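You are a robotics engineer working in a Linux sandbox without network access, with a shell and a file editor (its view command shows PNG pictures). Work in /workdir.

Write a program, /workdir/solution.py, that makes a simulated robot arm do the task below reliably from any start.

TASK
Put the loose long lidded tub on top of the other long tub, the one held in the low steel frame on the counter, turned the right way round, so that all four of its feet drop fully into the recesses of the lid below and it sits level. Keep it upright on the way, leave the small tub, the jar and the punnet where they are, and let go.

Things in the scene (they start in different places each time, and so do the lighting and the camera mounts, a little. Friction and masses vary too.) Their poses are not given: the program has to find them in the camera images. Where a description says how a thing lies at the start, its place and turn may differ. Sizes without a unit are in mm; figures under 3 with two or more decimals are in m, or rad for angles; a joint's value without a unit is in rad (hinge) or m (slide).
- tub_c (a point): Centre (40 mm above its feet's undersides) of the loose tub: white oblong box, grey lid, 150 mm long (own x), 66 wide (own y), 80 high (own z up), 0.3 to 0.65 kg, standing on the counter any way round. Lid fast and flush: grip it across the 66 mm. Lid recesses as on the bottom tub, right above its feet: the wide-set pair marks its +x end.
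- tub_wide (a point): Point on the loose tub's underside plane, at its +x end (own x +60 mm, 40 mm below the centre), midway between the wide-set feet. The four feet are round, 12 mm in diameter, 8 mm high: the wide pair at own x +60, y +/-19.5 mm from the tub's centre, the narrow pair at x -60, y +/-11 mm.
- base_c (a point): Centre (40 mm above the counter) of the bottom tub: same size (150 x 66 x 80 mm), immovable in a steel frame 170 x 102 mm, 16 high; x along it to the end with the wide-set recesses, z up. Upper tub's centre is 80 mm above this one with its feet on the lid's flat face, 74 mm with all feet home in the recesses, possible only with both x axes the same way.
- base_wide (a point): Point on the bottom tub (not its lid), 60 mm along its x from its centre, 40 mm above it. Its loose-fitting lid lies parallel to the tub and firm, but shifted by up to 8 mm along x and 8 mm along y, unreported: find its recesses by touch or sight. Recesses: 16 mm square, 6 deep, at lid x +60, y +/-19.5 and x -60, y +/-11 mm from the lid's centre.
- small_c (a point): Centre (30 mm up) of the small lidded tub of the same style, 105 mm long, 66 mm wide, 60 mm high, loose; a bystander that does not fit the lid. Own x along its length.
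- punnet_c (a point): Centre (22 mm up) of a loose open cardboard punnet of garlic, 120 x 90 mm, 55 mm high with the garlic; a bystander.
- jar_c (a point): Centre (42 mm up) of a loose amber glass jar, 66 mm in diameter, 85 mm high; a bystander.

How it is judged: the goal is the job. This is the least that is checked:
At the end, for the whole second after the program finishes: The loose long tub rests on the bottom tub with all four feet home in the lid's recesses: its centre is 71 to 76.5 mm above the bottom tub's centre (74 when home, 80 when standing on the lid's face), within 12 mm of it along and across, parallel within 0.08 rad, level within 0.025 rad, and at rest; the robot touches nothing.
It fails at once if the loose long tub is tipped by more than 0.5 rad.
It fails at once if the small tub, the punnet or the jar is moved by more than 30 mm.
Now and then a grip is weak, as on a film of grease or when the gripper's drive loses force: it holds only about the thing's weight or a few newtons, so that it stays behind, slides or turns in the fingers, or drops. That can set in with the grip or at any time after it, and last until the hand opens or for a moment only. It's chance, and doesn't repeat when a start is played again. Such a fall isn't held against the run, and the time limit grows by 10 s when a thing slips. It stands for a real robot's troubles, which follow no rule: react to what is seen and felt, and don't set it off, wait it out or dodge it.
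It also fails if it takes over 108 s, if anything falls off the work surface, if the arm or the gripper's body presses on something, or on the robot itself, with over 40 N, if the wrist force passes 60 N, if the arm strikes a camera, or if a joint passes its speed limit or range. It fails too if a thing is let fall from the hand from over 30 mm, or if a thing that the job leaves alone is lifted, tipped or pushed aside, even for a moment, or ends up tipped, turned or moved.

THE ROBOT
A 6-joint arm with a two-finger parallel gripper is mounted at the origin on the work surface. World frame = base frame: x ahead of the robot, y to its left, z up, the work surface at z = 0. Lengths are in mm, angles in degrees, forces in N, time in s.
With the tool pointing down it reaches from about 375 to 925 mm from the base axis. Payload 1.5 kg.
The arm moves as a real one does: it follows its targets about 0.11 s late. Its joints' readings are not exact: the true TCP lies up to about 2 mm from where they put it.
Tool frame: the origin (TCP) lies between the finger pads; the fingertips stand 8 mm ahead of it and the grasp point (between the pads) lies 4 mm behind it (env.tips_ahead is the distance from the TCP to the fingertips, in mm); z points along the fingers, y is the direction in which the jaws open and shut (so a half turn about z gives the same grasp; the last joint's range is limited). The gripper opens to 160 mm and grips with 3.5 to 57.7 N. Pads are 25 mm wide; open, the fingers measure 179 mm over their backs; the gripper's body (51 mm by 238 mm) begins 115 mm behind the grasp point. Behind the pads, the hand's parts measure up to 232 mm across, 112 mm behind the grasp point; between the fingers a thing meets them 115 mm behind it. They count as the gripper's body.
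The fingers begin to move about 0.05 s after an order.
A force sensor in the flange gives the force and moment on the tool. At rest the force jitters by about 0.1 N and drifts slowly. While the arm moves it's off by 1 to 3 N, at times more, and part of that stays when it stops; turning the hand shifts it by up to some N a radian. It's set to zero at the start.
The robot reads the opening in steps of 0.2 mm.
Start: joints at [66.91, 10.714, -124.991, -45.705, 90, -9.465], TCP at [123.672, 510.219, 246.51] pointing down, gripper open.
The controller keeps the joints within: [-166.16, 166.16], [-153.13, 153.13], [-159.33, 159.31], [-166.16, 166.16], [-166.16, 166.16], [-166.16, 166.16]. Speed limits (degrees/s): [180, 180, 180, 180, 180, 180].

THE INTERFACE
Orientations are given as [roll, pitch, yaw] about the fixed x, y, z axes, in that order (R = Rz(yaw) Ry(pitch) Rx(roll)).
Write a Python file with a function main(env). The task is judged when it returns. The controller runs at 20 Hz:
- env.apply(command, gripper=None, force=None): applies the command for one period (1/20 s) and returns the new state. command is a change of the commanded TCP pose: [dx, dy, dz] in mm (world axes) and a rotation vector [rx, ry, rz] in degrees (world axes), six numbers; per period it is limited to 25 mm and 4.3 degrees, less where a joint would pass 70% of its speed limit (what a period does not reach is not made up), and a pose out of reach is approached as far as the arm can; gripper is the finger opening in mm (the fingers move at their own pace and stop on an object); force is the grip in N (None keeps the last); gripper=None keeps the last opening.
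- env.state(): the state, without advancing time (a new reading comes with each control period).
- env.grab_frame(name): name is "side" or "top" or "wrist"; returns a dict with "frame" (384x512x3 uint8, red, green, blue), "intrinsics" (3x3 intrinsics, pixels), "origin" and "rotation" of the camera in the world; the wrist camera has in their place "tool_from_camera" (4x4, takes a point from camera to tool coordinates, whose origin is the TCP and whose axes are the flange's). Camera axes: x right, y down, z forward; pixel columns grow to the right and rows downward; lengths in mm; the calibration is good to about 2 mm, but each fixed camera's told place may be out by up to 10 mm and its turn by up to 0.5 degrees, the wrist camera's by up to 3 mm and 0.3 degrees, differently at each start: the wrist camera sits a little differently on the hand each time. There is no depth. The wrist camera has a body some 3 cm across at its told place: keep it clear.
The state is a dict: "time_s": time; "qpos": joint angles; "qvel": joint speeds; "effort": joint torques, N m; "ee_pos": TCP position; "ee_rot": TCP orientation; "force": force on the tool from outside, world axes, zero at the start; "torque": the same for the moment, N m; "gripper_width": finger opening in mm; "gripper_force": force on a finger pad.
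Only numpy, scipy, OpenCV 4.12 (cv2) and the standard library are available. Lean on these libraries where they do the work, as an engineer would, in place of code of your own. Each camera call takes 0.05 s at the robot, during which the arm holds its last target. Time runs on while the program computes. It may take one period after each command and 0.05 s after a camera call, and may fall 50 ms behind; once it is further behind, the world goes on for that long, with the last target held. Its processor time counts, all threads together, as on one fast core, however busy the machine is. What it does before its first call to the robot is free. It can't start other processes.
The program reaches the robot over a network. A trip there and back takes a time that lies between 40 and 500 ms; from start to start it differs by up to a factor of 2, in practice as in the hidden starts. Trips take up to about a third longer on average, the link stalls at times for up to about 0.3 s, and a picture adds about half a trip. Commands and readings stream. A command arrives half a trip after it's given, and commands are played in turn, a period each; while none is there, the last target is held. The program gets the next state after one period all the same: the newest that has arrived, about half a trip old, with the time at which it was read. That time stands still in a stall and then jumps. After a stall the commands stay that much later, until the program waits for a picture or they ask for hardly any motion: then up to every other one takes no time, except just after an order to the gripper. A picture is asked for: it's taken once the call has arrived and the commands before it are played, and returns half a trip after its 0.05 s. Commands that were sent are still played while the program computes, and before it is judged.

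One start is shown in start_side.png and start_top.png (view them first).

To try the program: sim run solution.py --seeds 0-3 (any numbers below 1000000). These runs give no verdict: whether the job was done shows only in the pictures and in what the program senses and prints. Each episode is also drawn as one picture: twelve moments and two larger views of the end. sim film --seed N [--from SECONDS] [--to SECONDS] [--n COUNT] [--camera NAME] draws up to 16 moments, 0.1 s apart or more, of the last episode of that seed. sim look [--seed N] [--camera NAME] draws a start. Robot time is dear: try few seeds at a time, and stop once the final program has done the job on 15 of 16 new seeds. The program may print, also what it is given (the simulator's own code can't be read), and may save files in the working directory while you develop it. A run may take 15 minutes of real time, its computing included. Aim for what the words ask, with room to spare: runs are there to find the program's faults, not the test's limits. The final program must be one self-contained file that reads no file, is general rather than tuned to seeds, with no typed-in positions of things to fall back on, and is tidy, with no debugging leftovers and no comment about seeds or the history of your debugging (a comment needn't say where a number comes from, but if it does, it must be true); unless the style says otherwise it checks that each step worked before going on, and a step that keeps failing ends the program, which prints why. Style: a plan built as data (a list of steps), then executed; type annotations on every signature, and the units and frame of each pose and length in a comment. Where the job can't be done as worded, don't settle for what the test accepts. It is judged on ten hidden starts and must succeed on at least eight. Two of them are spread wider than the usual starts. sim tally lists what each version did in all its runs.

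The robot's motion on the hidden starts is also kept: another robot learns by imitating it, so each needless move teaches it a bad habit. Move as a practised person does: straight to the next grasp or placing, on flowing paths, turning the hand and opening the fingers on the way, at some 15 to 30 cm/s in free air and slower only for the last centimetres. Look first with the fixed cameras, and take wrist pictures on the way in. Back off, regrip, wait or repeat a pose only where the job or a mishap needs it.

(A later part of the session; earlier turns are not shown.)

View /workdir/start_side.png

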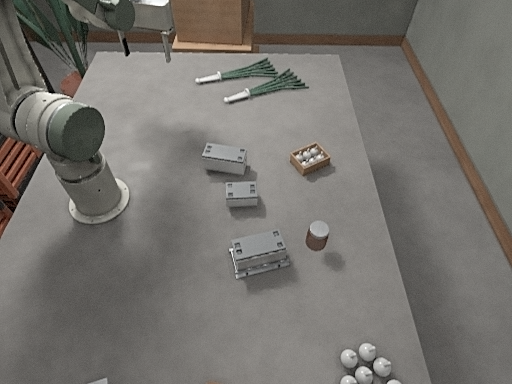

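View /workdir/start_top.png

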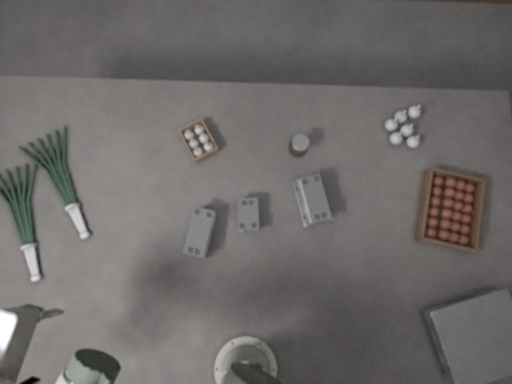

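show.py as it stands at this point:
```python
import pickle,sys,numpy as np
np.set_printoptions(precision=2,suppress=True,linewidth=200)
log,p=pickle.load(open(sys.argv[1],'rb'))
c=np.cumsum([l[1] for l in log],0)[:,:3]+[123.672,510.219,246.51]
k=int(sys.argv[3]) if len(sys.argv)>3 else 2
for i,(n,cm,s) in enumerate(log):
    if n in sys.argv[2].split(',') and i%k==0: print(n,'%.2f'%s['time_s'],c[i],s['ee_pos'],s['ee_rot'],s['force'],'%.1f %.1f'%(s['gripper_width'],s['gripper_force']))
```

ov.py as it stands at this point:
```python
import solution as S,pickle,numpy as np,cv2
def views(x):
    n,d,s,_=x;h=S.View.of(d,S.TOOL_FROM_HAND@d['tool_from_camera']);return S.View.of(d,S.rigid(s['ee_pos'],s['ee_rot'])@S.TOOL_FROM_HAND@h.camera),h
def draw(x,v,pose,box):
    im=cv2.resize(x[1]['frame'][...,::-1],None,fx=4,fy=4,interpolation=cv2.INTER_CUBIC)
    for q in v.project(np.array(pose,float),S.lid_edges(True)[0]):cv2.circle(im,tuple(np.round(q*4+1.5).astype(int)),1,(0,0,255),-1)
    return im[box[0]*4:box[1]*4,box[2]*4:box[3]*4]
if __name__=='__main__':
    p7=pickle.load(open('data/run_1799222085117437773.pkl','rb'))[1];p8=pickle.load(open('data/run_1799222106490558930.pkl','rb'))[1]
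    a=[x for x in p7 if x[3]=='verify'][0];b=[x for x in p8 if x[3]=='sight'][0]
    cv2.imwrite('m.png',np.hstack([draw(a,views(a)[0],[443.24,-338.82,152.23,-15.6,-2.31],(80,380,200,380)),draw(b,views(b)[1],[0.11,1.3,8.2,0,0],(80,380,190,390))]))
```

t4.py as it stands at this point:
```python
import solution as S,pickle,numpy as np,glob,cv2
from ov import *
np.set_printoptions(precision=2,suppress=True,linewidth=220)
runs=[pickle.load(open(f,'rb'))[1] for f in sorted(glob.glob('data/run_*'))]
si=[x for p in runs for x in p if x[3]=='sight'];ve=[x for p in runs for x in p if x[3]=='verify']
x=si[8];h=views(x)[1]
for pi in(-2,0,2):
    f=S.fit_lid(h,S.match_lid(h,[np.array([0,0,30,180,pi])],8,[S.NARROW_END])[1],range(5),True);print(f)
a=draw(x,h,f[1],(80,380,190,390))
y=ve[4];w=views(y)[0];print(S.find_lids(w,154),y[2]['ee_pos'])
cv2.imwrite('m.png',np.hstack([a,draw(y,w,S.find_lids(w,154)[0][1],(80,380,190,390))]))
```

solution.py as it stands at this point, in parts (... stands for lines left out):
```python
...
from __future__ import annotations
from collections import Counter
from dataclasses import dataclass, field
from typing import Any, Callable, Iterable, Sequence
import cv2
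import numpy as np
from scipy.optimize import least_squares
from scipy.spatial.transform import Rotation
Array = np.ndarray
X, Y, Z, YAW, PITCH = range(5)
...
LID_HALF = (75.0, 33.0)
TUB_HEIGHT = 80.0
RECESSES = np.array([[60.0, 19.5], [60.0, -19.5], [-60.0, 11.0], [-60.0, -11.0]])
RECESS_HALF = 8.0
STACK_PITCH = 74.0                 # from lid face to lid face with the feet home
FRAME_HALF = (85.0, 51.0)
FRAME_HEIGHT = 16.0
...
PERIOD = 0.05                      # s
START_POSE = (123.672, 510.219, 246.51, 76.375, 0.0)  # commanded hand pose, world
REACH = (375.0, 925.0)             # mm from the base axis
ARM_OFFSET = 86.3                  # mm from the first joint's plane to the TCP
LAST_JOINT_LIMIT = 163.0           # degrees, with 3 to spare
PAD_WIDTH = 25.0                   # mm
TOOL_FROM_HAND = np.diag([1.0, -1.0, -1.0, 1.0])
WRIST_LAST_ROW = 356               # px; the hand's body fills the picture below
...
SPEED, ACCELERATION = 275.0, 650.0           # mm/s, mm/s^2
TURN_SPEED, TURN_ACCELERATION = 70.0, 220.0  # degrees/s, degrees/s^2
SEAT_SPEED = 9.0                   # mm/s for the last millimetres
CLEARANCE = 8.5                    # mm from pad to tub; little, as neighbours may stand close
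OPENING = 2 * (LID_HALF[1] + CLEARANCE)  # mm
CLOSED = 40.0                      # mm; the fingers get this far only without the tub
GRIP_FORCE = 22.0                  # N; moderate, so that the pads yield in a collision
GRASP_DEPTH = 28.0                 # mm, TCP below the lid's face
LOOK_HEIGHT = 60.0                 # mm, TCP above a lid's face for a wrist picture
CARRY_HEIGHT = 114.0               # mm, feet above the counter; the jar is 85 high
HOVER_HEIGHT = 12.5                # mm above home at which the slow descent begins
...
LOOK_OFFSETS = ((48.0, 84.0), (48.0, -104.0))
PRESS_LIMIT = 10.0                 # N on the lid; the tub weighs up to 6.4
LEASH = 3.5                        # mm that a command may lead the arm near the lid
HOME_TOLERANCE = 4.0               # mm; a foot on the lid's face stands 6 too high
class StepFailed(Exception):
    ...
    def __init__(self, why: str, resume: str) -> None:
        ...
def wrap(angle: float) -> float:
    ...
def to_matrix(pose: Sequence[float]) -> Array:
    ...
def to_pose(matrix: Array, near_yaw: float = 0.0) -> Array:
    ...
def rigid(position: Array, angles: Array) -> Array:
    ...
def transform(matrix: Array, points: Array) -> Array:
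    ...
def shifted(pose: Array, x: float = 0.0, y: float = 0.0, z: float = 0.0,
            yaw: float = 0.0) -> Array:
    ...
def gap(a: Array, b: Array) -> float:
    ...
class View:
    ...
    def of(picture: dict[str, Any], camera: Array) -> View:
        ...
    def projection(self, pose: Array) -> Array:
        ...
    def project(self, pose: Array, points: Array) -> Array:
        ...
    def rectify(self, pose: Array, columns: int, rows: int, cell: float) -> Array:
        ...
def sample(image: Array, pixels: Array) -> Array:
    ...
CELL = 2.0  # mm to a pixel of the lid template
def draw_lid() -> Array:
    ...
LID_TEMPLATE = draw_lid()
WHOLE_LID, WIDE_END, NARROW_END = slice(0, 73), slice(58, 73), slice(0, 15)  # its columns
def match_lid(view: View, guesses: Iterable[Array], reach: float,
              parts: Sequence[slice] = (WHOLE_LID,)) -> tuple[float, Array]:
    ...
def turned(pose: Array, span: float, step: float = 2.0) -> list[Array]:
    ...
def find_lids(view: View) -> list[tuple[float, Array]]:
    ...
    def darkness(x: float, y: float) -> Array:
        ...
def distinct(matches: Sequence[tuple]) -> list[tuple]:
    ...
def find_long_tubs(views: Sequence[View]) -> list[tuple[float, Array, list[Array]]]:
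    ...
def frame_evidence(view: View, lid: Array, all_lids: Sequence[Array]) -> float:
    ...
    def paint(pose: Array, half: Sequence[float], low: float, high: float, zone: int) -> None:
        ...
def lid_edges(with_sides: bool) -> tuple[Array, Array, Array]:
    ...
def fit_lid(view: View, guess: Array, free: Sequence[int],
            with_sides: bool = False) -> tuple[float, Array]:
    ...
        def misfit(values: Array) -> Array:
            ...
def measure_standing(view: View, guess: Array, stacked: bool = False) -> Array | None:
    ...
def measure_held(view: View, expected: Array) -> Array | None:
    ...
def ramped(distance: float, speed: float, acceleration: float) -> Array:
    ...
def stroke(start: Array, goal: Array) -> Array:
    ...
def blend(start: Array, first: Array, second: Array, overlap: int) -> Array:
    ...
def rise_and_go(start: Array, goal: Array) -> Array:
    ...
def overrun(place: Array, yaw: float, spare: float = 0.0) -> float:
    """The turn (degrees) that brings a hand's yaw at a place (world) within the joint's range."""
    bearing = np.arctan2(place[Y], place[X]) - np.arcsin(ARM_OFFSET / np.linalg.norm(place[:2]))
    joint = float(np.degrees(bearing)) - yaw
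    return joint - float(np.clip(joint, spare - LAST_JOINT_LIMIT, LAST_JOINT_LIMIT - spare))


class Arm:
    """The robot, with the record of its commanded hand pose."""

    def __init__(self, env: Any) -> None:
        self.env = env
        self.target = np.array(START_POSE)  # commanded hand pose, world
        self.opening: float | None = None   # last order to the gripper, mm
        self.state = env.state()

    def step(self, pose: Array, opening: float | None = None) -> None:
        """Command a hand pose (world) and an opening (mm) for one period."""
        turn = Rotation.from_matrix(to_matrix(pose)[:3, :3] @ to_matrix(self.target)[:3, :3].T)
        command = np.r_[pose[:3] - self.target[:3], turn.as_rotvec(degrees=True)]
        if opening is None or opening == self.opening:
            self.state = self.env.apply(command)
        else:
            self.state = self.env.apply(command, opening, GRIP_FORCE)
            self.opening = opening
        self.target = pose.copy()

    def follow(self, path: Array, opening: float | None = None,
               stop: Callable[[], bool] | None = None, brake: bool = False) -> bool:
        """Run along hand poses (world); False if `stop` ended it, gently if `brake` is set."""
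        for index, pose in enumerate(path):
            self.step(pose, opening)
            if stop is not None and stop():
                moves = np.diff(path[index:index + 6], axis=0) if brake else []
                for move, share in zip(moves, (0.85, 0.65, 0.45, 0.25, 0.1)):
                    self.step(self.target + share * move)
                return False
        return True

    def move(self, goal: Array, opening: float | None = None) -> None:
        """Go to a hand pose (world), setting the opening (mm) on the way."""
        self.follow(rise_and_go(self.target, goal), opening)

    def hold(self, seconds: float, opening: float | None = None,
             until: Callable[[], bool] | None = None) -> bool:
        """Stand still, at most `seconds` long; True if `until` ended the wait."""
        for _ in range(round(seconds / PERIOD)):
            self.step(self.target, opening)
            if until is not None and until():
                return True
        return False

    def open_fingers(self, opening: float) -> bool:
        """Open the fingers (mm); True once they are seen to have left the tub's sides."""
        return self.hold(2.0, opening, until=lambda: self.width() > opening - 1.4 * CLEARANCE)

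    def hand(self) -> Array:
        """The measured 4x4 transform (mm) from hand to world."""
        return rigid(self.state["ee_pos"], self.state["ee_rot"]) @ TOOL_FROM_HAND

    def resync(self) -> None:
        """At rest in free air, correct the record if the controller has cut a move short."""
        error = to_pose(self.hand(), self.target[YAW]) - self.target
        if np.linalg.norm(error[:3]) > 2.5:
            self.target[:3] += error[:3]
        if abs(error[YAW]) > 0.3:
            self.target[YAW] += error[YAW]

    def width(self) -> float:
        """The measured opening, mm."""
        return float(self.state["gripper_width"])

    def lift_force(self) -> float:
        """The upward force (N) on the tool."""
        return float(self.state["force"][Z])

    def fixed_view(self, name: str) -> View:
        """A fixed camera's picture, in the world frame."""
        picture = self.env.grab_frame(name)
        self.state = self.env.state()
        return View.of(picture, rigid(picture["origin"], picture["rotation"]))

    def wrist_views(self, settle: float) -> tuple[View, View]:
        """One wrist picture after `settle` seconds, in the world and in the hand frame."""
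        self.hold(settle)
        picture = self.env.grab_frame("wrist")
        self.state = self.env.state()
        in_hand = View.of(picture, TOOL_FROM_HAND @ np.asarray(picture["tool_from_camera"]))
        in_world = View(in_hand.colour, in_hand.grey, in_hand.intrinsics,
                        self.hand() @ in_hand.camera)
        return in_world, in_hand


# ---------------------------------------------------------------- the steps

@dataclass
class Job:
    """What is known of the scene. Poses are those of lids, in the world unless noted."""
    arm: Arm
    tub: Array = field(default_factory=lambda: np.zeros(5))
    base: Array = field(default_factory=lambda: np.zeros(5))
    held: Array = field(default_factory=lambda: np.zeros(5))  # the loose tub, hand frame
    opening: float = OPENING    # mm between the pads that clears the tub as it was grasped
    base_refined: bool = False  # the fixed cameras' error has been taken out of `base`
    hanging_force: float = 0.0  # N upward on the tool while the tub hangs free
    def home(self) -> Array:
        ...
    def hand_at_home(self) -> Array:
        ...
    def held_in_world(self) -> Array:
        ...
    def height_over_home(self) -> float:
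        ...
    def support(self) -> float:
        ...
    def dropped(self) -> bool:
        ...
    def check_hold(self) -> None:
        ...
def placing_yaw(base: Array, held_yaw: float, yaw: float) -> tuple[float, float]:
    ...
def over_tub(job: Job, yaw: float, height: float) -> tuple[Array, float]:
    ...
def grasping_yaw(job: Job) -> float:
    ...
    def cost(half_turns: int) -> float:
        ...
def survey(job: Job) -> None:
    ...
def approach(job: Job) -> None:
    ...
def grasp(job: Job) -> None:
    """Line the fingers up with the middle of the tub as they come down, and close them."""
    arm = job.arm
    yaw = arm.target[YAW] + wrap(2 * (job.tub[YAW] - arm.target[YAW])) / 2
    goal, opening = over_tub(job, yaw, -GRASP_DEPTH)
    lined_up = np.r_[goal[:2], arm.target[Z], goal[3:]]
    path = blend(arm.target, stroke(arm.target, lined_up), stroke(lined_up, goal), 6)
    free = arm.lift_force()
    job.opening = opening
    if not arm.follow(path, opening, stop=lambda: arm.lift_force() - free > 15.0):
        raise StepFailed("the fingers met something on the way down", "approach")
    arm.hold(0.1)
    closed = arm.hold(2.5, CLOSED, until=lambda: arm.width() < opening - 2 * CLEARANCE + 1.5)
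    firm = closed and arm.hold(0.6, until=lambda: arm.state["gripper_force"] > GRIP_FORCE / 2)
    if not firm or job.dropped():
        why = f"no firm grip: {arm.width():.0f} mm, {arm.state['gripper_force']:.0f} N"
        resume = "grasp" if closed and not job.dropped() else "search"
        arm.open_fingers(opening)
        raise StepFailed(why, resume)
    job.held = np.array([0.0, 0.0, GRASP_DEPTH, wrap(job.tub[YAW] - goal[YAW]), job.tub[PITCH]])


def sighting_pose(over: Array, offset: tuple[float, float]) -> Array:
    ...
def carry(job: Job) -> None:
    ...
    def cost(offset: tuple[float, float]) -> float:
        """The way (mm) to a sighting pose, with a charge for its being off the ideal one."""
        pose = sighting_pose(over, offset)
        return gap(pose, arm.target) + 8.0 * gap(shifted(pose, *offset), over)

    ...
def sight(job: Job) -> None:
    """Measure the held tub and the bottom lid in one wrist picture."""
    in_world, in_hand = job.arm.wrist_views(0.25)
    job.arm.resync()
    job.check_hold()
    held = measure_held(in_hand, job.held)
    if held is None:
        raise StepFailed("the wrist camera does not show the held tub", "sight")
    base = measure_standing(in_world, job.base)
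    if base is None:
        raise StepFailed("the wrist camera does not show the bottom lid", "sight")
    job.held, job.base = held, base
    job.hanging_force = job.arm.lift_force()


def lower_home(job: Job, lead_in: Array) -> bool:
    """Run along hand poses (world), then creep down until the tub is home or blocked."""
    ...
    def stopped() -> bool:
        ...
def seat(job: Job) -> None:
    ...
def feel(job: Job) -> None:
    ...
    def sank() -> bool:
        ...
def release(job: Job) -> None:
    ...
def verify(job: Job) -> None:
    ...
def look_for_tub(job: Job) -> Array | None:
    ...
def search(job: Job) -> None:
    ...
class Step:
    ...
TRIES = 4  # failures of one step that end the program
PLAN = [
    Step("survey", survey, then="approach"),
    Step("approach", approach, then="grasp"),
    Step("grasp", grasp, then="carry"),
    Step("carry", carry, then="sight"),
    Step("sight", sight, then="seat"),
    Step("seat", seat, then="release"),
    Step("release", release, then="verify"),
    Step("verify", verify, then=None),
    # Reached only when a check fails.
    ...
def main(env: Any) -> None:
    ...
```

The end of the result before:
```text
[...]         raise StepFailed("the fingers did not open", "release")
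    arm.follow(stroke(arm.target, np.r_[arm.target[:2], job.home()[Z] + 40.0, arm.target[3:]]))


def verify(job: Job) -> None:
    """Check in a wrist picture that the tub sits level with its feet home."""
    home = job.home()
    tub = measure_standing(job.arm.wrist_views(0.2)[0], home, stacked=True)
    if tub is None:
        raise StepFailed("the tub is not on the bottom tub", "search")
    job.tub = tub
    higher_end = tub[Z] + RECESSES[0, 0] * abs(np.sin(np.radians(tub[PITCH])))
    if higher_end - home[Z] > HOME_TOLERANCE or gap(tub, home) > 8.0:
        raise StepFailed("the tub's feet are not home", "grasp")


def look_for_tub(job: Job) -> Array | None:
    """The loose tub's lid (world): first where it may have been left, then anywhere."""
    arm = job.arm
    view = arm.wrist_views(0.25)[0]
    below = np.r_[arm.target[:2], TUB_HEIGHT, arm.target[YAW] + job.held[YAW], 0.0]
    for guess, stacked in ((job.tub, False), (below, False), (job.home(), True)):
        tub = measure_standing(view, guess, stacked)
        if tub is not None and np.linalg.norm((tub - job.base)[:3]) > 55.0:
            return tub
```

```bash
cd /workdir; python3 show.py data/run_1799222486052868554.pkl grasp,carry 1 | sed -n '17,62p' | cut -c1-150; python3 - <<'E'
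import pickle,glob,numpy as np
for f in sorted(glob.glob('data/run_*')):
    log=pickle.load(open(f,'rb'))[0]
    g=[s['gripper_force'] for n,c,s in log if n in('carry','sight','seat')]
    if g:print(f[-14:-4],'%.1f %.1f'%(min(g[2:]),max(g)),end=' | ')
E
```

```text
grasp 5.16 [635.76 123.35  50.41] [635.92 122.68  85.09] [-179.99    0.07   13.54] [ 5.19 -1.92 -0.56] 83.0 0.0
grasp 5.21 [635.76 123.35  49.84] [635.44 122.65  75.6 ] [-179.97    0.16   13.54] [ 5.89 -2.65 -0.98] 83.0 0.0
grasp 5.26 [635.76 123.35  49.77] [634.99 122.6   67.06] [-179.96    0.25   13.54] [ 5.6  -1.09 -1.14] 83.0 0.0
grasp 5.33 [635.76 123.35  49.77] [634.45 122.55  57.83] [-179.94    0.33   13.54] [ 5.77 -0.83 -0.6 ] 83.0 0.0
grasp 5.38 [635.76 123.35  49.77] [634.05 122.53  52.89] [-179.93    0.37   13.54] [ 5.51 -1.63 -0.52] 83.0 0.0
grasp 5.41 [635.76 123.35  49.77] [634.01 122.55  50.73] [-179.94    0.37   13.54] [ 5.1  -1.04 -0.3 ] 83.0 0.0
grasp 5.46 [635.76 123.35  49.77] [634.33 122.69  49.13] [-179.95    0.29   13.55] [ 5.72 -2.11  0.  ] 83.0 0.0
grasp 5.52 [635.76 123.35  49.77] [634.89 122.94  48.94] [-179.97    0.16   13.57] [ 5.03 -2.18 -0.67] 83.0 0.0
grasp 5.54 [635.76 123.35  49.77] [635.15 123.03  49.19] [-179.98    0.11   13.58] [ 4.91 -2.06  0.45] 83.0 0.0
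grasp 5.62 [635.76 123.35  49.77] [635.99 123.28  49.96] [180.    -0.03  13.59] [ 4.69 -2.19  0.16] 83.0 0.0
grasp 5.65 [635.76 123.35  49.77] [635.95 123.3   49.95] [180.    -0.03  13.6 ] [ 5.06 -1.66 -0.  ] 83.0 0.0
grasp 5.72 [635.76 123.35  49.77] [635.95 123.35  50.02] [179.99  -0.03  13.6 ] [ 4.96 -2.15  0.  ] 77.4 0.0
grasp 5.76 [635.76 123.35  49.77] [636.04 123.37  50.13] [179.99  -0.05  13.6 ] [ 5.35 -2.04  0.38] 70.5 0.0
grasp 5.82 [635.76 123.35  49.77] [636.1  123.06  50.18] [179.94  -0.04  13.61] [ 5.13 -2.37  0.71] 65.9 22.0
grasp 5.87 [635.76 123.35  49.77] [636.1  123.06  50.17] [179.95  -0.04  13.61] [ 5.42 -2.31 -0.04] 65.9 22.0
carry 5.91 [635.76 123.35  49.82] [636.1  123.08  50.18] [179.93  -0.04  13.61] [ 5.6  -2.55  0.18] 65.9 22.0
carry 5.96 [635.76 123.35  50.3 ] [636.09 123.06  50.17] [179.94  -0.04  13.61] [ 5.36 -2.63  0.18] 65.9 22.0
carry 6.00 [635.76 123.35  51.59] [636.1  123.06  50.17] [179.95  -0.04  13.61] [ 5.64 -2.42  0.56] 65.9 22.0
carry 6.07 [635.76 123.35  54.02] [636.09 123.07  50.18] [179.93  -0.04  13.61] [ 5.52 -2.53  0.37] 65.9 22.0
carry 6.11 [635.76 123.35  57.81] [636.1  123.06  50.18] [179.94  -0.04  13.61] [ 5.44 -2.65  0.19] 65.9 22.0
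carry 6.17 [635.76 123.35  63.1 ] [636.1  123.07  50.18] [179.94  -0.04  13.61] [ 5.67 -2.76  0.28] 65.9 22.0
carry 6.19 [635.76 123.35  69.87] [636.09 123.07  50.18] [179.94  -0.04  13.61] [ 5.78 -2.87 -0.02] 65.9 22.0
carry 6.26 [635.76 123.35  78.01] [636.1  123.07  50.19] [179.95  -0.04  13.6 ] [ 6.01 -2.64 -0.29] 65.9 22.0
carry 6.32 [635.76 123.35  87.28] [635.74 123.25  50.31] [-179.99    0.01   13.57] [ 6.34 -2.3  -3.02] 65.9 22.0
carry 6.38 [635.76 123.35  97.37] [634.75 123.31  51.14] [-179.96    0.19   13.57] [ 5.43 -3.02 -4.56] 65.9 22.0
carry 6.42 [635.76 123.35 107.89] [634.38 123.21  53.62] [-179.95    0.26   13.57] [ 5.2  -2.09 -4.79] 65.9 22.0
carry 6.47 [635.76 123.35 118.4 ] [633.74 123.4   56.54] [-179.88    0.35   13.57] [ 5.85 -1.79 -6.04] 65.9 22.0
carry 6.51 [635.76 123.35 128.49] [633.15 123.5   60.63] [-179.87    0.44   13.59] [ 4.74 -2.65 -7.22] 65.9 22.0
carry 6.57 [635.76 123.35 137.76] [633.35 123.59  69.03] [-179.88    0.39   13.59] [ 5.39 -1.72 -5.99] 65.9 22.0
carry 6.61 [635.74 123.36 145.9 ] [633.92 123.55  76.51] [-179.91    0.29   13.59] [ 6.28 -1.27 -5.2 ] 65.9 22.0
carry 6.67 [635.6  123.39 152.67] [633.98 123.56  87.73] [-179.92    0.23   13.59] [ 6.07 -1.76 -4.29] 65.9 22.0
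carry 6.71 [635.21 123.47 157.96] [633.66 123.64  96.  ] [-179.9     0.26   13.6 ] [ 4.89 -1.43 -6.46] 65.9 22.0
carry 6.77 [634.5  123.62 161.75] [633.62 123.62 108.35] [-179.91    0.24   13.6 ] [ 3.78 -1.59 -6.39] 65.9 22.0
carry 6.81 [633.39 123.85 164.18] [633.96 123.62 117.5 ] [-179.92    0.16   13.6 ] [ 4.08 -1.51 -5.21] 65.9 22.0
carry 6.86 [631.87 124.17 165.47] [634.46 123.67 128.22] [-179.95    0.06   13.6 ] [ 5.94 -2.29 -3.66] 65.9 22.0
carry 6.92 [629.95 124.57 165.95] [634.9  123.76 139.61] [-179.96   -0.05   13.61] [ 4.62 -1.81 -4.21] 65.9 22.0
carry 6.95 [627.7  125.05 166.  ] [635.07 123.76 145.37] [-179.97   -0.09   13.67] [ 5.05 -1.53 -4.67] 65.9 22.0
carry 7.03 [625.2  125.57 166.  ] [635.03 123.87 155.88] [-179.99   -0.17   14.13] [ 6.14 -2.25 -3.25] 65.9 22.0
carry 7.07 [622.57 126.12 166.  ] [634.75 123.96 160.16] [-179.99   -0.19   14.71] [ 5.87 -2.26 -4.36] 65.9 22.0
carry 7.08 [619.91 126.68 166.  ] [634.58 124.01 161.53] [-179.99   -0.19   15.03] [ 5.93 -1.7  -4.08] 65.9 22.0
carry 7.17 [617.25 127.24 166.  ] [633.06 124.27 165.76] [-180.     -0.16   17.35] [ 6.17 -1.96 -4.92] 65.9 22.0
carry 7.21 [614.6 127.8 166. ] [632.01 124.51 166.9 ] [180.    -0.17  19.02] [ 6.94 -1.89 -4.19] 65.9 22.0
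carry 7.26 [611.94 128.35 166.  ] [629.95 124.87 167.28] [-179.99   -0.11   21.48] [ 5.79 -1.71 -3.61] 65.9 22.0
carry 7.33 [609.29 128.91 166.  ] [625.89 125.45 166.34] [-179.93    0.07   25.38] [ 4.83 -0.44 -4.71] 65.9 22.0
carry 7.37 [606.63 129.47 166.  ] [623.33 125.87 165.8 ] [-179.88    0.14   28.06] [ 5.28 -1.44 -5.56] 65.9 22.0
carry 7.40 [603.98 130.02 166.  ] [621.43 126.22 165.61] [-179.87    0.17   30.29] [ 4.03 -0.4  -5.88] 65.9 22.0
2795503784 30.0 30.0 | 3025426218 30.0 30.0 | 3317783428 30.0 30.0 | 9062038787 0.0 30.0 | 9691273967 0.0 30.0 | 9702427605 0.0 30.0 | 0162723154 0.0 30.0 | 5117437773 30.0 30.0 | 5007309157 3.5 30.0 | 6490558930 0.0 30.0 | 8095563191 0.0 30.0 | 8512338951 0.0 30.0 | 0318331462 22.0 22.0 | 0642311326 0.0 22.0 | 7840647705 0.0 22.0 | 8628170611 22.0 22.0 | 7166632738 22.0 22.0 | 7513200796 22.0 22.0 | 6052868554 22.0 22.0 | 6585006825 21.4 21.5 | 7813079043 21.9 24.4 |
```

```bash
cd /workdir; python3 - <<'E'
s=open('solution.py').read()
def rep(a,b):
    global s
    assert s.count(a)==1,(s.count(a),a); s=s.replace(a,b)
rep("    hanging_force: float","    blind: Array | None = None  # a hand pose from which the bottom lid could not be measured\n    empty_force: float = 0.0    # N upward on the tool with nothing in the hand\n    hanging_force: float")
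rep('''    free = arm.lift_force()
    job.opening = opening
    if not arm.follow(path, opening, stop=lambda: arm.lift_force() - free > 15.0):''','''    job.empty_force, job.opening = arm.lift_force(), opening
    if not arm.follow(path, opening, stop=lambda: arm.lift_force() - job.empty_force > 15.0):''')
rep('''with a charge for its being off the ideal one."""
        pose = sighting_pose(over, offset)
''','''with a charge for a poor view from it."""
        pose = sighting_pose(over, offset)
        if job.blind is not None and gap(pose, job.blind) < 50.0:
            return np.inf
''')
rep('''    if held is None:
        raise StepFailed("the wrist camera does not show the held tub", "sight")
    base = measure_standing(in_world, job.base)
    if base is None:
        raise StepFailed("the wrist camera does not show the bottom lid", "sight")
    job.held, job.base = held, base
''','''    if held is None:
        weighs = job.empty_force - job.arm.lift_force() > 1.5
        raise StepFailed("the wrist camera does not show the held tub",
                         "sight" if weighs else "search")
    job.held = held
    base = measure_standing(in_world, job.base)
    if base is None:
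        job.blind = job.arm.target.copy()
        raise StepFailed("the wrist camera does not show the bottom lid", "carry")
    job.base = base
''')
open('solution.py','w').write(s)
E
sim run solution.py --seeds 1000-1007
```

```text
seed 1000: ran (15.22 s, 0.07 s of it while the program computed)
  peaks (forces smoothed over 0.04 s; joint_speed as a share of its limit): {'wrist_N': 5.5, 'joint_speed': 0.3}
  printed:
    The tub is seated, its lid 74.0 mm above the bottom tub's.
seed 1001: ran (14.87 s, 0.07 s of it while the program computed)
  peaks (forces smoothed over 0.04 s; joint_speed as a share of its limit): {'wrist_N': 7.42, 'joint_speed': 0.2}
  printed:
    The tub is seated, its lid 75.0 mm above the bottom tub's.
seed 1002: ran (14.91 s, 0.07 s of it while the program computed)
  peaks (forces smoothed over 0.04 s; joint_speed as a share of its limit): {'wrist_N': 6.61, 'joint_speed': 0.18}
  printed:
    The tub is seated, its lid 75.3 mm above the bottom tub's.
seed 1003: ran (16.73 s, 0.07 s of it while the program computed)
  peaks (forces smoothed over 0.04 s; joint_speed as a share of its limit): {'wrist_N': 7.06, 'joint_speed': 0.33}
  printed:
    The tub is seated, its lid 74.2 mm above the bottom tub's.
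seed 1004: ran (17.03 s, 0.07 s of it while the program computed)
  peaks (forces smoothed over 0.04 s; joint_speed as a share of its limit): {'wrist_N': 11.16, 'joint_speed': 0.54}
  printed:
    The tub is seated, its lid 76.5 mm above the bottom tub's.
seed 1005: ran (16.02 s, 0.07 s of it while the program computed)
  peaks (forces smoothed over 0.04 s; joint_speed as a share of its limit): {'wrist_N': 7.88, 'joint_speed': 0.3}
  printed:
    The tub is seated, its lid 74.9 mm above the bottom tub's.
seed 1006: ran (15.97 s, 0.2 s of it while the program computed)
  peaks (forces smoothed over 0.04 s; joint_speed as a share of its limit): {'wrist_N': 5.33, 'joint_speed': 0.32}
  printed:
    The tub is seated, its lid 74.8 mm above the bottom tub's.
seed 1007: ran (17.35 s, 0.07 s of it while the program computed)
  peaks (forces smoothed over 0.04 s; joint_speed as a share of its limit): {'wrist_N': 8.64, 'joint_speed': 0.22}
  printed:
    The tub is seated, its lid 73.7 mm above the bottom tub's.
seed 1000 drawn, picture: /workdir/pics/film_33_1000.png
seed 1001 drawn, picture: /workdir/pics/film_33_1001.png
seed 1002 drawn, picture: /workdir/pics/film_33_1002.png
seed 1003 drawn, picture: /workdir/pics/film_33_1003.png
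seed 1004 drawn, picture: /workdir/pics/film_33_1004.png
seed 1005 drawn, picture: /workdir/pics/film_33_1005.png
seed 1006 drawn, picture: /workdir/pics/film_33_1006.png
seed 1007 drawn, picture: /workdir/pics/film_33_1007.png
8 run
```

```bash
cd /workdir; sim run solution.py --seeds 1008-1015 | grep -v drawn; sim film --seed 1004 --from 12 --to 17 --n 12 --camera wrist
```

```text
seed 1008: ran (17.68 s, 0.07 s of it while the program computed)
  peaks (forces smoothed over 0.04 s; joint_speed as a share of its limit): {'wrist_N': 4.88, 'joint_speed': 0.3}
  printed:
    The tub is seated, its lid 74.5 mm above the bottom tub's.
seed 1009: ran (15.32 s, 0.07 s of it while the program computed)
  peaks (forces smoothed over 0.04 s; joint_speed as a share of its limit): {'wrist_N': 7.96, 'joint_speed': 0.21}
  printed:
    The tub is seated, its lid 75.0 mm above the bottom tub's.
seed 1010: ran (16.21 s, 0.07 s of it while the program computed)
  peaks (forces smoothed over 0.04 s; joint_speed as a share of its limit): {'wrist_N': 11.25, 'joint_speed': 0.43}
  printed:
    The tub is seated, its lid 75.7 mm above the bottom tub's.
seed 1011: ran (15.93 s, 0.07 s of it while the program computed)
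  peaks (forces smoothed over 0.04 s; joint_speed as a share of its limit): {'wrist_N': 6.41, 'joint_speed': 0.28}
  printed:
    The tub is seated, its lid 74.1 mm above the bottom tub's.
seed 1012: ran (15.49 s, 0.07 s of it while the program computed)
  peaks (forces smoothed over 0.04 s; joint_speed as a share of its limit): {'wrist_N': 6.02, 'joint_speed': 0.43}
  printed:
    The tub is seated, its lid 74.3 mm above the bottom tub's.
seed 1013: ran (13.67 s, 0.07 s of it while the program computed)
  peaks (forces smoothed over 0.04 s; joint_speed as a share of its limit): {'wrist_N': 8.41, 'joint_speed': 0.23}
  printed:
    The tub is seated, its lid 75.2 mm above the bottom tub's.
seed 1014: ran (15.01 s, 0.07 s of it while the program computed)
  peaks (forces smoothed over 0.04 s; joint_speed as a share of its limit): {'wrist_N': 4.58, 'joint_speed': 0.23}
  printed:
    The tub is seated, its lid 73.7 mm above the bottom tub's.
seed 1015: ran (27.99 s, 0.07 s of it while the program computed)
  peaks (forces smoothed over 0.04 s; joint_speed as a share of its limit): {'wrist_N': 7.4, 'joint_speed': 0.24}
  printed:
    11.7 s, verify: the tub's feet are not home
    19.1 s, verify: the tub's feet are not home
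    The tub is seated, its lid 74.2 mm above the bottom tub's.
8 run
picture: /workdir/pics/part_0_1004.png
```

```bash
cd /workdir; python3 mk.py; sim run dbg.py --seeds 1015,1004 | tee o.txt; python3 - <<'E'
from ov import *
import re
fs=re.findall(r'/workdir/data/run_\d+.pkl',open('o.txt').read())
ims=[]
for f in fs:
    p=pickle.load(open(f,'rb'))[1]
    for n in('sight','verify'):
        ims.append(cv2.resize([x for x in p if x[3]==n][0][1]['frame'][...,::-1],None,fx=1.7,fy=1.7,interpolation=cv2.INTER_CUBIC))
cv2.imwrite('m.png',np.vstack([np.hstack(ims[:2]),np.hstack(ims[2:])]))
E
```

View /workdir/m.png

```text
seed 1015: ran (13.08 s, 0.07 s of it while the program computed)
  peaks (forces smoothed over 0.04 s; joint_speed as a share of its limit): {'wrist_N': 5.59, 'joint_speed': 0.24}
  printed:
      0.6 survey   q6   -9 [457.79 218.57  80.   -26.57   0.  ] [553.87  58.3   80.   -22.57   0.  ]
        fit 1.00 [464.93 206.74  80.7  -26.9    0.  ]
      3.5 approach q6   42 track [-0.17  0.03  0.24  0.02 -0.02]
        fit 0.90 [-0.81 -1.81 27.78  0.07  0.15]
        fit 0.90 [-0.81 -1.81 27.67  0.08  0.  ]
        fit 1.00 [561.83  46.55  80.72 -23.5    0.  ]
      7.4 sight    q6   30 track [-0.53  0.27 -0.16  0.04  0.03]
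     10.0 seat     q6   20 h 1.70 sup 0.5 dF [0.41 0.07 0.42]
        fit 0.76 [562.51  46.75 154.96 -23.5   -0.14]
     11.7 verify   q6   20 err [ 0.55  0.45  0.25  0.   -0.14]
    The tub is seated, its lid 74.2 mm above the bottom tub's.
    /workdir/data/run_1799222659792975643.pkl
seed 1004: ran (21.99 s, 0.07 s of it while the program computed)
  peaks (forces smoothed over 0.04 s; joint_speed as a share of its limit): {'wrist_N': 6.97, 'joint_speed': 0.54}
  printed:
      0.9 survey   q6   -9 [ 585.1   304.11   80.   -121.61    0.  ] [ 466.3  -267.3    80.     -7.13    0.  ]
        fit 0.98 [ 587.46  317.21   85.24 -121.45    0.  ]
      5.0 approach q6  142 track [-0.31 -0.33 -0.6  -0.02 -0.06]
    7.8 s, carry: the tub slipped out of the fingers
        fit 0.95 [ 586.67  317.42   83.18 -121.3     0.  ]
      8.7 search   q6  135 [ 586.67  317.42   83.18 -121.3     0.  ] [ 468.66 -254.19   80.     -7.13    0.  ]
        fit 0.94 [ 587.33  317.21   83.58 -121.36    0.  ]
     10.0 approach q6  142 track [-0.07  0.12 -0.21  0.    0.  ]
        fit 0.91 [-0.17  0.19 22.26  0.18  0.77]
        fit 0.91 [-0.14  0.15 21.85  0.26  0.  ]
        fit 0.98 [ 467.06 -256.96   81.91   -6.69    0.  ]
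     15.6 sight    q6  -22 track [-0.05 -0.16  0.18 -0.02 -0.01]
     18.4 seat     q6  -31 h 1.69 sup 1.8 dF [-1.44  0.07  1.77]
        fit 0.79 [ 468.26 -257.85  157.52   -6.78   -0.18]
     20.5 verify   q6  -31 err [ 1.29 -0.74  1.6  -0.09 -0.18]
    The tub is seated, its lid 75.6 mm above the bottom tub's.
    /workdir/data/run_1799222667524030822.pkl
seed 1004 drawn, picture: /workdir/pics/film_43_1004.png
seed 1015 drawn, picture: /workdir/pics/film_43_1015.png
2 run
```

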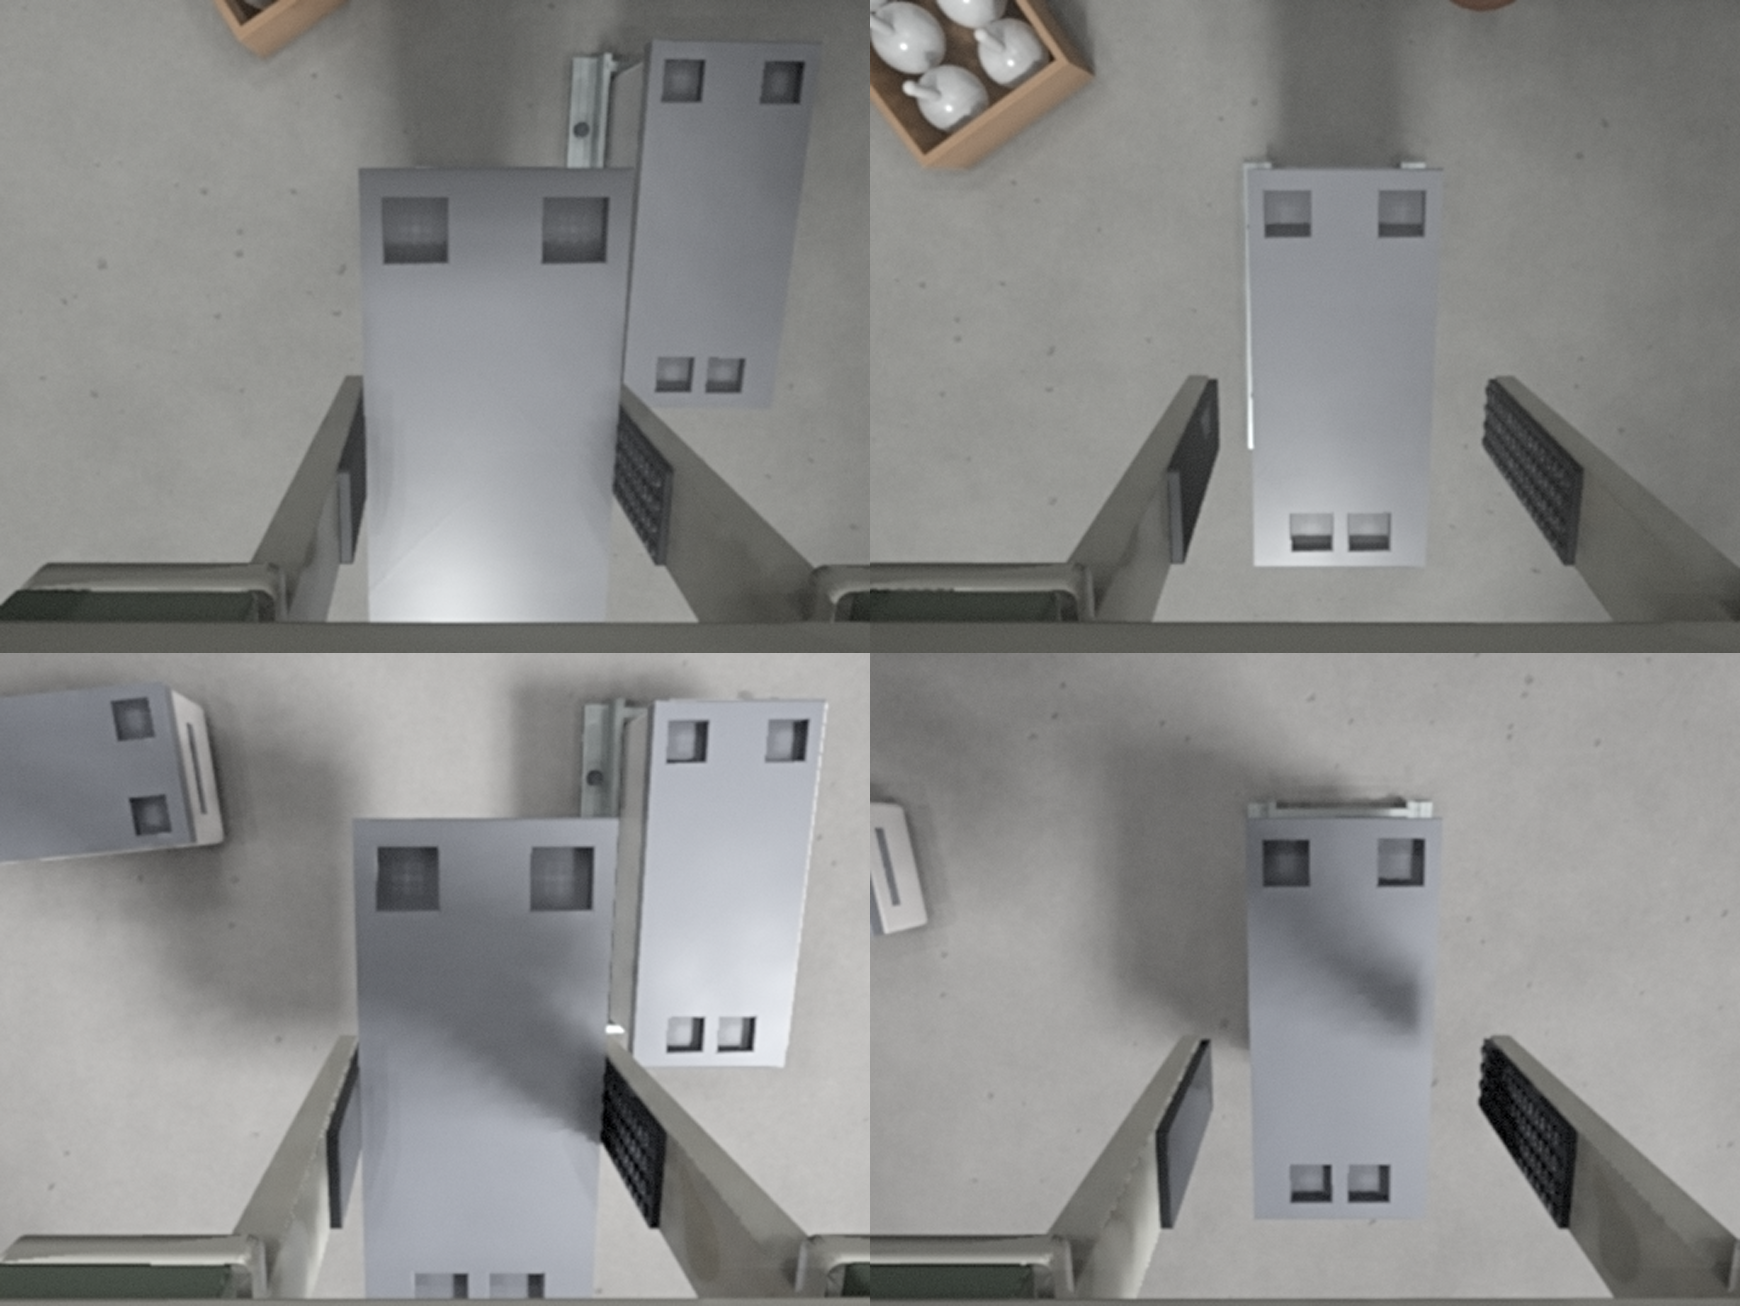

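```bash
cd /workdir; cat > t6.py <<'E'
import solution as S,pickle,numpy as np,glob
from ov import views
np.set_printoptions(precision=2,suppress=True,linewidth=220)
rng=np.random.default_rng(0)
for f in sorted(glob.glob('data/run_*')):
    log,p=pickle.load(open(f,'rb'))
    ap=[x for x in p if x[3]=='approach'];si=[x for x in p if x[3]=='sight'];ve=[x for x in p if x[3]=='verify']
    if not ve:continue
    def near(x,z,off=None):
        w=views(x)[0];h=S.to_pose(S.rigid(x[2]['ee_pos'],x[2]['ee_rot'])@S.TOOL_FROM_HAND);h[2]=z;h[4]=0
        G=[S.shifted(h,*o,yaw=y+d) for y in(0,180) for o in(off or[(0,0)]) for d in (-12,0,12)]
        r=[S.fit_lid(w,S.match_lid(w,S.turned(g,6,1.5),28,(S.WIDE_END,S.NARROW_END))[1],range(4)) for g in G]
        return max(r,key=lambda q:q[0])[1]
    t=near(ap[-1],80);b=near(si[-1],80,S.LOOK_OFFSETS);v=near(ve[-1],154)
    h=views(si[-1])[1];H=max((S.fit_lid(h,S.match_lid(h,[np.array([0,0,z,y,0.]) for z in(28,22,8)],8,[e])[1],range(4),True) for y,e in((0,S.WIDE_END),(180,S.NARROW_END))),key=lambda f:f[0])[1]
    gz=[s['ee_pos'][2] for n,c,s in log if n=='grasp'][-1];gf=[s['gripper_force'] for n,c,s in log if n=='sight'][-1]
    w=views(ve[-1])[0];A=[];B=[]
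    for k in range(25):
        g=np.r_[v[:2]+rng.uniform(-2,2,2),b[2]+74,v[3]+rng.uniform(-.5,.5),0]
        q=S.measure_standing(w,g,True);A.append(99 if q is None else q[2]+60*abs(np.sin(np.radians(q[4])))-g[2])
        q=S.measure_standing(w,g);B.append(q[2]-g[2])
    print(f[-9:-4],'F%2.0f'%gf,'tubz %.1f basez %.1f slide %.1f'%(t[2],b[2],t[2]-gz-H[2]),'| with sides+pitch %.1f..%.1f'%(min(A),max(A)),'| level fit %.1f..%.1f'%(min(B),max(B)))
E
python3 t6.py; ls pics | grep 1015
```

```text
03784 F30 tubz 79.9 basez 80.2 slide -0.3 | with sides+pitch 0.2..0.3 | level fit -0.3..-0.2
26218 F30 tubz 81.5 basez 80.4 slide 0.4 | with sides+pitch 1.1..1.1 | level fit 1.1..1.2
83428 F30 tubz 80.9 basez 80.6 slide -0.3 | with sides+pitch 1.4..1.5 | level fit 1.2..1.3
38787 F30 tubz 78.9 basez 78.5 slide -0.3 | with sides+pitch 1.6..1.7 | level fit 0.3..0.5
73967 F30 tubz 81.6 basez 81.4 slide -0.5 | with sides+pitch 0.7..0.8 | level fit 0.4..0.4
27605 F30 tubz 83.3 basez 81.8 slide 1.1 | with sides+pitch 0.7..0.9 | level fit 1.2..1.5
23154 F30 tubz 78.3 basez 78.7 slide 0.2 | with sides+pitch -0.1..0.1 | level fit -0.3..-0.3
37773 F30 tubz 81.0 basez 80.4 slide -74.5 | with sides+pitch 1.7..1.7 | level fit 1.7..1.7
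09157 F 3 tubz 83.3 basez 81.8 slide 1.0 | with sides+pitch 1.1..1.2 | level fit 0.7..0.9
58930 F30 tubz 81.2 basez 80.9 slide 19.8 | with sides+pitch 1.4..1.6 | level fit 0.4..0.5
38951 F30 tubz 78.8 basez 78.6 slide -0.1 | with sides+pitch 1.1..1.2 | level fit 0.1..0.1
31462 F22 tubz 81.0 basez 80.6 slide -0.1 | with sides+pitch 1.3..1.6 | level fit 1.1..1.1
11326 F22 tubz 79.7 basez 80.2 slide 0.4 | with sides+pitch -0.5..-0.3 | level fit -1.2..-1.1
47705 F22 tubz 78.8 basez 78.6 slide -0.1 | with sides+pitch 1.1..1.2 | level fit -0.1..0.0
70611 F22 tubz 82.5 basez 82.7 slide -80.1 | with sides+pitch 0.8..0.9 | level fit -0.6..-0.6
32738 F22 tubz 81.0 basez 78.5 slide 1.4 | with sides+pitch 2.7..2.8 | level fit 1.5..1.6
00796 F22 tubz 81.6 basez 81.9 slide -0.3 | with sides+pitch 0.1..0.3 | level fit -0.1..-0.0
68554 F22 tubz 77.8 basez 77.9 slide 2.6 | with sides+pitch 1.1..1.3 | level fit 0.6..0.6
06825 F21 tubz 81.5 basez 79.8 slide 0.6 | with sides+pitch 1.6..2.0 | level fit 1.2..1.4
79043 F22 tubz 80.1 basez 78.5 slide 0.5 | with sides+pitch 2.2..2.4 | level fit 0.6..0.7
75643 F22 tubz 80.6 basez 80.7 slide -0.4 | with sides+pitch 0.2..5.4 | level fit 0.1..0.1
30822 F22 tubz 83.5 basez 81.9 slide 5.3 | with sides+pitch 1.7..1.8 | level fit 1.4..1.4
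film_41_1015.png
film_43_1015.png
```

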